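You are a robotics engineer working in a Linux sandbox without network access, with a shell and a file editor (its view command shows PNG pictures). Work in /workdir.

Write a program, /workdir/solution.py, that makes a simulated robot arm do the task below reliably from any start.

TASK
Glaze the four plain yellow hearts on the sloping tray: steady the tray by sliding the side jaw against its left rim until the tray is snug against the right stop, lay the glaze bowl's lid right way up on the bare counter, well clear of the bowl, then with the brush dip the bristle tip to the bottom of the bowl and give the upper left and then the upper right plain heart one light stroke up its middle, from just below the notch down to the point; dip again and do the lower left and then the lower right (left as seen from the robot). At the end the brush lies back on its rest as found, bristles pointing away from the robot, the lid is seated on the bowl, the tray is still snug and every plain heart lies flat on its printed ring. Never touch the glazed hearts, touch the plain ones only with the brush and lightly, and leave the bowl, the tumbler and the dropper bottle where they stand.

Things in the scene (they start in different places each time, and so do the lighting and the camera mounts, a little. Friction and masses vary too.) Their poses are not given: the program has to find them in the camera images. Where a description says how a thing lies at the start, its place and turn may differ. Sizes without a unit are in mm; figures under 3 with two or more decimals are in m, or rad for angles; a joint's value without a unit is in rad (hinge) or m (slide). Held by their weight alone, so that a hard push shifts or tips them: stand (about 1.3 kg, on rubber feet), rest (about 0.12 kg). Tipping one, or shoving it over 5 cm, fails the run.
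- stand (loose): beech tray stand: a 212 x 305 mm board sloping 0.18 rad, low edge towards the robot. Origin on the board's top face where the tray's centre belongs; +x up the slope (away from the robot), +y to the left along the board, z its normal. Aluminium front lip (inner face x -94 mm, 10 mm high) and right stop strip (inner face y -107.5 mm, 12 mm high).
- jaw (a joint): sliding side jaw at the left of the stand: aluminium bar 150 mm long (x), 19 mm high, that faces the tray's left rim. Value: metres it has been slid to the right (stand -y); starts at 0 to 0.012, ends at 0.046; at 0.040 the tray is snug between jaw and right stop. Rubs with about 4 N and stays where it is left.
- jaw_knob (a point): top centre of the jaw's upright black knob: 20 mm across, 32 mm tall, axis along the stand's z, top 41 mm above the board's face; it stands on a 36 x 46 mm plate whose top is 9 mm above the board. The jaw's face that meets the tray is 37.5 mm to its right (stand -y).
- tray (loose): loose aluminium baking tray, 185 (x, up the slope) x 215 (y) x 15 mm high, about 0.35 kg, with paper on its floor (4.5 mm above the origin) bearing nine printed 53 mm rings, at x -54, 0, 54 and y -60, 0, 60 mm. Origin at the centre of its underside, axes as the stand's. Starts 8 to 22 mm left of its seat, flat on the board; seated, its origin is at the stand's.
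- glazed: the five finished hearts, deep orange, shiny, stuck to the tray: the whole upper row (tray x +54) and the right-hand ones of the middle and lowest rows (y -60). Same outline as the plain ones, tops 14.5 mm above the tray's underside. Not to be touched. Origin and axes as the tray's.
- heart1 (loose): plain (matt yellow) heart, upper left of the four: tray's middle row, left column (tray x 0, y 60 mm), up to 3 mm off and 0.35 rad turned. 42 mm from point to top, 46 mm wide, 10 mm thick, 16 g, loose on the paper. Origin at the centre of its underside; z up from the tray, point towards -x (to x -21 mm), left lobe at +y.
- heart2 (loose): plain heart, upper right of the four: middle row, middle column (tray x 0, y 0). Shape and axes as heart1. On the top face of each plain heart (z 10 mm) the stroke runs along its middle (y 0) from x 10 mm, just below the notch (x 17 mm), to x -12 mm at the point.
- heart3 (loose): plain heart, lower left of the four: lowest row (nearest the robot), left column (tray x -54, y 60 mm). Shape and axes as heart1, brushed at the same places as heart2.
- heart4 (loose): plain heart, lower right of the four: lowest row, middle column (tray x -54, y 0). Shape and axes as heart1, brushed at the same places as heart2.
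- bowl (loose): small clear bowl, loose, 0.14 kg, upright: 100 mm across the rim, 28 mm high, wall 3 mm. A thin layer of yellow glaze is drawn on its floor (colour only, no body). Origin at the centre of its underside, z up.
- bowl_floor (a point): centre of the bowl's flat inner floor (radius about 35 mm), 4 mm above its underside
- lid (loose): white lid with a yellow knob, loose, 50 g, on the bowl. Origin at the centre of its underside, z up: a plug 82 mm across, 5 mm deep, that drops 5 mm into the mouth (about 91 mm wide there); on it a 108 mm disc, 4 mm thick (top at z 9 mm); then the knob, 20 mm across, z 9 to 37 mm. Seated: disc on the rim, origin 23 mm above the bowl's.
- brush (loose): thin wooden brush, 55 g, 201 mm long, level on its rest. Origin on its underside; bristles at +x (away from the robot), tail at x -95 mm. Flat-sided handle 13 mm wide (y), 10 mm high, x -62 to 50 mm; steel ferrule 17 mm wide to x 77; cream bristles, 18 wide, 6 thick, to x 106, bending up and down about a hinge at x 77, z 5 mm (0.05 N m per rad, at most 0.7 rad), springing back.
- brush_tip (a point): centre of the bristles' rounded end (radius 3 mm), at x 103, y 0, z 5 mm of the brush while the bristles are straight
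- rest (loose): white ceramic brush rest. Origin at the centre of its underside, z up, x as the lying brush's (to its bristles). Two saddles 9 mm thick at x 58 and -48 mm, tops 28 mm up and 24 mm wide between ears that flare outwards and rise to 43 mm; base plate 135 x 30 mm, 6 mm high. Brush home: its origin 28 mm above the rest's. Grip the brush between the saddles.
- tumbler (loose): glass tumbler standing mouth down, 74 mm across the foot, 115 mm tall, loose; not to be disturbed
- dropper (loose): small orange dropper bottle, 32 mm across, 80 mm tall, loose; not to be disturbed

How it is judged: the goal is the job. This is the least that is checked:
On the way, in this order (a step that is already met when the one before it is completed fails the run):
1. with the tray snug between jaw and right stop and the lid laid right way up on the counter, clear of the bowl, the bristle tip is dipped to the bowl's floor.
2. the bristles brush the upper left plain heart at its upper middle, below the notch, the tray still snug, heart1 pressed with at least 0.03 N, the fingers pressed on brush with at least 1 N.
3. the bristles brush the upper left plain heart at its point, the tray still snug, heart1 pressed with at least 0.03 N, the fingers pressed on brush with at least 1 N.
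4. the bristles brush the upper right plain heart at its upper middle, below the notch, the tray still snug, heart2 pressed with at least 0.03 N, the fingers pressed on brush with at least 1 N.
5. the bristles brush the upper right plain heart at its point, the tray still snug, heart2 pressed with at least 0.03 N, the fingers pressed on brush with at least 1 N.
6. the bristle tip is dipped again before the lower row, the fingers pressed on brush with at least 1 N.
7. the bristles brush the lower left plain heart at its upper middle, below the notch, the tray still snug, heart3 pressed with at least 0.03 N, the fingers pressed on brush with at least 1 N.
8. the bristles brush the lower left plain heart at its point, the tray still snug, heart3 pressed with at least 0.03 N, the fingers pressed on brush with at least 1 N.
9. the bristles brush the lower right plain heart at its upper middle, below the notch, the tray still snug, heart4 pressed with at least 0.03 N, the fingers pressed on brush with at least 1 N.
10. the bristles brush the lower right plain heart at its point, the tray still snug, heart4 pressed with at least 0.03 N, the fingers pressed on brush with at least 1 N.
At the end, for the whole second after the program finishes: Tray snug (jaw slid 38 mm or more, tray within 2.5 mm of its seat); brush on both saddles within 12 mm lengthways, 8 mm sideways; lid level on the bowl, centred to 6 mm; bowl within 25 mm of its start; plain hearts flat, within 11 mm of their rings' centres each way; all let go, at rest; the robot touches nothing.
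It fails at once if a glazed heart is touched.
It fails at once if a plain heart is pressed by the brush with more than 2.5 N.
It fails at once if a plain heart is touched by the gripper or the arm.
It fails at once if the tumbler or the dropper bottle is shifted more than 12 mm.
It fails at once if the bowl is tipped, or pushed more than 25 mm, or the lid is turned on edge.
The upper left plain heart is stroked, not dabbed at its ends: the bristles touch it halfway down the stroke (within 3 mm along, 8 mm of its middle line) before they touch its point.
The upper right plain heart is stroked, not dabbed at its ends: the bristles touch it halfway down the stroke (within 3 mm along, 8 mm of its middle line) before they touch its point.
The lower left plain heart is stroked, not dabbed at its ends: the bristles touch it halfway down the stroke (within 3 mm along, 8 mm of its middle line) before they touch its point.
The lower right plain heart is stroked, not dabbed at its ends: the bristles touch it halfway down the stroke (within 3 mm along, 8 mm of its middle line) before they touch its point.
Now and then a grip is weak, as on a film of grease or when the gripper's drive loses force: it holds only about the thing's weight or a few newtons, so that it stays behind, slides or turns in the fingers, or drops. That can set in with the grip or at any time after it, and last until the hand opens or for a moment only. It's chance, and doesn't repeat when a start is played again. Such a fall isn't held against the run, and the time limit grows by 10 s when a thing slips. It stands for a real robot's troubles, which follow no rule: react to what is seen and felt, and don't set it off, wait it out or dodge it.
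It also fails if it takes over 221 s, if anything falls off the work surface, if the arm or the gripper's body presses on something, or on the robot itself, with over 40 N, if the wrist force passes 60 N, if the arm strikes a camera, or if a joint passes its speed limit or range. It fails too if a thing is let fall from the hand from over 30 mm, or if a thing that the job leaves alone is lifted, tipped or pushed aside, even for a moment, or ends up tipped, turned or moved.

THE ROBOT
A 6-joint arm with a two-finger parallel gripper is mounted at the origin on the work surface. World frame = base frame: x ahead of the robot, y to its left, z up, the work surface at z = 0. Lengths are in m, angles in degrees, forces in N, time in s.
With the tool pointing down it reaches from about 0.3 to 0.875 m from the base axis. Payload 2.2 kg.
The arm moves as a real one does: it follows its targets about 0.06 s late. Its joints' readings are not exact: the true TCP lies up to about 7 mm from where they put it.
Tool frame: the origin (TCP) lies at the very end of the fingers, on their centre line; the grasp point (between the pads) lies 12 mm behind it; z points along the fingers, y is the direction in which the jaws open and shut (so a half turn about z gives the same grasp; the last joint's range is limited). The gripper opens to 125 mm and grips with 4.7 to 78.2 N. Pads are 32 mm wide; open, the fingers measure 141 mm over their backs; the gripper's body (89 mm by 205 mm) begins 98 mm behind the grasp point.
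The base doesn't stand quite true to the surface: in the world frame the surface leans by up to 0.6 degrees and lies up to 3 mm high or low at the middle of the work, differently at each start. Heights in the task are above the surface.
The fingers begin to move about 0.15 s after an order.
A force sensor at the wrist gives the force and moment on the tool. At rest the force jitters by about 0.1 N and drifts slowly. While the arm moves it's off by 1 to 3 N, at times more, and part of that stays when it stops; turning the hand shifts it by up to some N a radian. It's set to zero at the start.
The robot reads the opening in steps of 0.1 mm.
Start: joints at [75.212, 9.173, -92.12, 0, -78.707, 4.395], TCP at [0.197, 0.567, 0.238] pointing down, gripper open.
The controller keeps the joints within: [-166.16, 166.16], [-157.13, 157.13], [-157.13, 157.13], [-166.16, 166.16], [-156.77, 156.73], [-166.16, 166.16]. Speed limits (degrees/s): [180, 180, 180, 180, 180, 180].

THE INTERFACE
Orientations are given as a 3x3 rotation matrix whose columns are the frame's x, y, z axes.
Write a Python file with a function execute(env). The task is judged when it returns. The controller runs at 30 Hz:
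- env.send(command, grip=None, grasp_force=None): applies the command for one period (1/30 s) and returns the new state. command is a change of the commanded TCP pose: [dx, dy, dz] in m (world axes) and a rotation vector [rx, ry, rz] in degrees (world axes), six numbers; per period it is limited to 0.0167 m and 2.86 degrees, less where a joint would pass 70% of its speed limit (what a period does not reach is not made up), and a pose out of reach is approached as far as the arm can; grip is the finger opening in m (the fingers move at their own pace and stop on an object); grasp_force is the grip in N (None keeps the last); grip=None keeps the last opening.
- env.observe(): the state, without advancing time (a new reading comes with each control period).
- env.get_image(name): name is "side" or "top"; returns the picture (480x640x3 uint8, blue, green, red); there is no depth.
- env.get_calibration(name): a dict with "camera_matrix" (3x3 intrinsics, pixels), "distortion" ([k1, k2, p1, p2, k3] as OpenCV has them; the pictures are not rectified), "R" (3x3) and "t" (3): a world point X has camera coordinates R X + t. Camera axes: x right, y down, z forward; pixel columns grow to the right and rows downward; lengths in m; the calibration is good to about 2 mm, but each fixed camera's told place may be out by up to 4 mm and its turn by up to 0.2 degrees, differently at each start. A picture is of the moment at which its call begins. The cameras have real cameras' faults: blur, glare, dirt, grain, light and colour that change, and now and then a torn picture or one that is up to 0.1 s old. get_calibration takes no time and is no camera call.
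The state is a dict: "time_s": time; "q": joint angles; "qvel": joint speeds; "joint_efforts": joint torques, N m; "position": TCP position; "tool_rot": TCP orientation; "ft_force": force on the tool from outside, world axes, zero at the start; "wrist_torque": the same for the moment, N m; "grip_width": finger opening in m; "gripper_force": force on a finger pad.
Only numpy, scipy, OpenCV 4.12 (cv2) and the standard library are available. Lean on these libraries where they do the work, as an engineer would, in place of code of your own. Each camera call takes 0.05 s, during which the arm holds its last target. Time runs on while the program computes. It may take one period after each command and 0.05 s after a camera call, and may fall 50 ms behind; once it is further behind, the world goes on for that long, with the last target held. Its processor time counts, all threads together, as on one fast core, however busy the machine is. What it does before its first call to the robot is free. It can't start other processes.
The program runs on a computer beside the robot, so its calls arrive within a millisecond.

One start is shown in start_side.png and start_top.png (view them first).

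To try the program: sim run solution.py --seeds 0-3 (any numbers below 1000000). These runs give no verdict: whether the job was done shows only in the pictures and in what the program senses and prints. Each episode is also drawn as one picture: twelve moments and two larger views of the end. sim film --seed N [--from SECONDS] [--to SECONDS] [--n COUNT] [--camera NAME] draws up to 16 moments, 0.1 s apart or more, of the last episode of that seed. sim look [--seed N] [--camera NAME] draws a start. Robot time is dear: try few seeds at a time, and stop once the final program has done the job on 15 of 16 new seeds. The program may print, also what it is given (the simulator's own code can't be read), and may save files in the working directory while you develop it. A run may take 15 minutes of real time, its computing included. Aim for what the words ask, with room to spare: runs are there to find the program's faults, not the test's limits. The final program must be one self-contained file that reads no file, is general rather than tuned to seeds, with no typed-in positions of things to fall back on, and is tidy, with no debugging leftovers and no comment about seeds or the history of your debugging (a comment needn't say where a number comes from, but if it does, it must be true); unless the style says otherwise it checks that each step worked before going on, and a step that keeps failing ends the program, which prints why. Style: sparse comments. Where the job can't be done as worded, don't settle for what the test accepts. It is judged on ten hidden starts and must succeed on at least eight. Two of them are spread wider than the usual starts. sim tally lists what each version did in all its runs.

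View /workdir/start_side.png

View /workdir/start_top.png

```bash
cd /workdir; ls -la; sim --help; nproc; python3 -V
```

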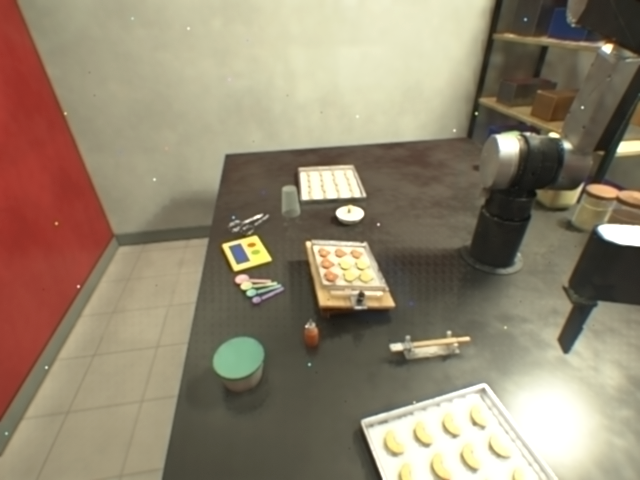

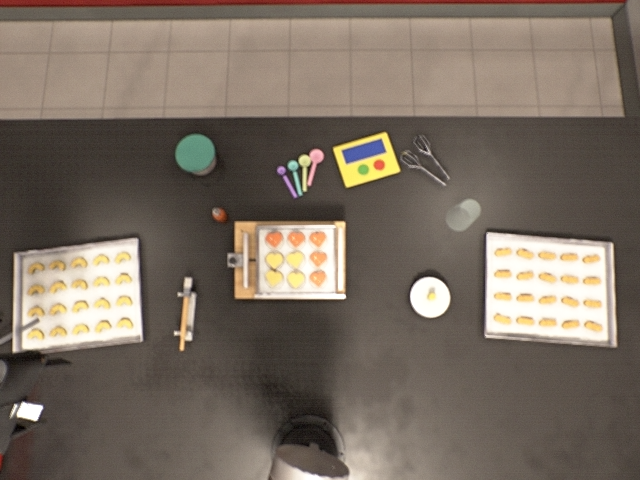

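```text
total 756
drwxr-xr-x  3 agent agent   4096 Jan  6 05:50 .
drwxr-xr-x 23 root  root    4096 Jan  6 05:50 ..
drwxr-xr-x  2 agent agent   4096 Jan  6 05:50 pics
-rw-r--r--  1 agent agent 322356 Jan  1  1970 start_side.png
-rw-r--r--  1 agent agent 437040 Jan  1  1970 start_top.png
usage: sim [-h] {run,look,film,tally} ...

positional arguments:
  {run,look,film,tally}

options:
  -h, --help            show this help message and exit
4
Python 3.13.15
```

```bash
cd /workdir; ls -la pics; sim run --help; sim look --help; sim film --help; sim tally --help
cat > probe.py <<'E'
import numpy as np, cv2, pickle, time
def execute(env):
    np.set_printoptions(precision=4,suppress=True)
    s=env.observe(); print(s)
    d={}
    for n in ('top','side'):
        d[n+'_cal']=env.get_calibration(n); print(d[n+'_cal'])
        d[n]=[env.get_image(n) for i in range(8)]
    import os; print(os.getcwd())
    pickle.dump(d,open('/workdir/data/p_%d.pkl'%(time.time()*1000),'wb'))
E
mkdir -p data; time sim run probe.py --seeds 0
```

```text
total 8
drwxr-xr-x 2 agent agent 4096 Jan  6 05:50 .
drwxr-xr-x 3 agent agent 4096 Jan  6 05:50 ..
usage: sim run [-h] [--seeds SEEDS] [--film] program

positional arguments:
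  program

options:
  -h, --help     show this help message and exit
  --seeds SEEDS
  --film
usage: sim look [-h] [--seed SEED] [--camera CAMERA]

options:
  -h, --help       show this help message and exit
  --seed SEED
  --camera CAMERA
usage: sim film [-h] [--seed SEED] [--from START] [--to STOP] [--n N]
                [--camera CAMERA]

options:
  -h, --help       show this help message and exit
  --seed SEED
  --from START
  --to STOP
  --n N
  --camera CAMERA
usage: sim tally [-h] [program]

positional arguments:
  program

options:
  -h, --help  show this help message and exit
seed 0: ran (2.1 s)
  peaks (forces smoothed over 0.04 s; joint_speed as a share of its limit): {'wrist_N': 0.11, 'joint_speed': 0.0}
  printed:
    {'time_s': 0.0, 'q': array([ 75.2147,   9.1747, -92.7111,   0.1412, -78.7151,   4.3944]), 'qvel': array([ 0.0591, -0.0105, -0.1587, -0.0074, -0.0783, -0.0147]), 'joint_efforts': array([ -0.0123, -44.1196,  30.2158,  -1.8483,  -0.1024,   0.0024]), 'position': array([0.1948, 0.5619, 0.2328]), 'tool_rot': array([[ 0.329 ,  0.9443, -0.005 ],
           [ 0.9443, -0.329 , -0.0095],
           [-0.0106, -0.0016, -0.9999]]), 'ft_force': array([0., 0., 0.]), 'wrist_torque': array([-0.0001, -0.0011,  0.0007]), 'gripper_force': 0.0, 'grip_width': 0.12500799999999998}
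    {'camera_matrix': array([[432.1133,   0.    , 324.1533],
           [  0.    , 431.5667, 239.7867],
           [  0.    ,   0.    ,   1.    ]]), 'distortion': array([-0.0562,  0.0644,  0.0006,  0.0008, -0.0208]), 'R': array([[-0.0059, -1.    , -0.0036],
           [-0.9847,  0.0064, -0.174 ],
           [ 0.174 ,  0.0025, -0.9847]]), 't': array([-0.0581,  0.5755,  1.1268])}
    {'camera_matrix': array([[349.6933,   0.    , 320.8467],
           [  0.    , 349.48  , 244.4067],
           [  0.    ,   0.    ,   1.    ]]), 'distortion': array([0., 0., 0., 0., 0.]), 'R': array([[-0.9899,  0.1405,  0.0172],
           [ 0.0643,  0.5544, -0.8298],
           [-0.1262, -0.8203, -0.5579]]), 't': array([0.5732, 0.0676, 1.2137])}
    /workdir
1 run

real	0m10.671s
user	0m0.027s
sys	0m0.005s
```

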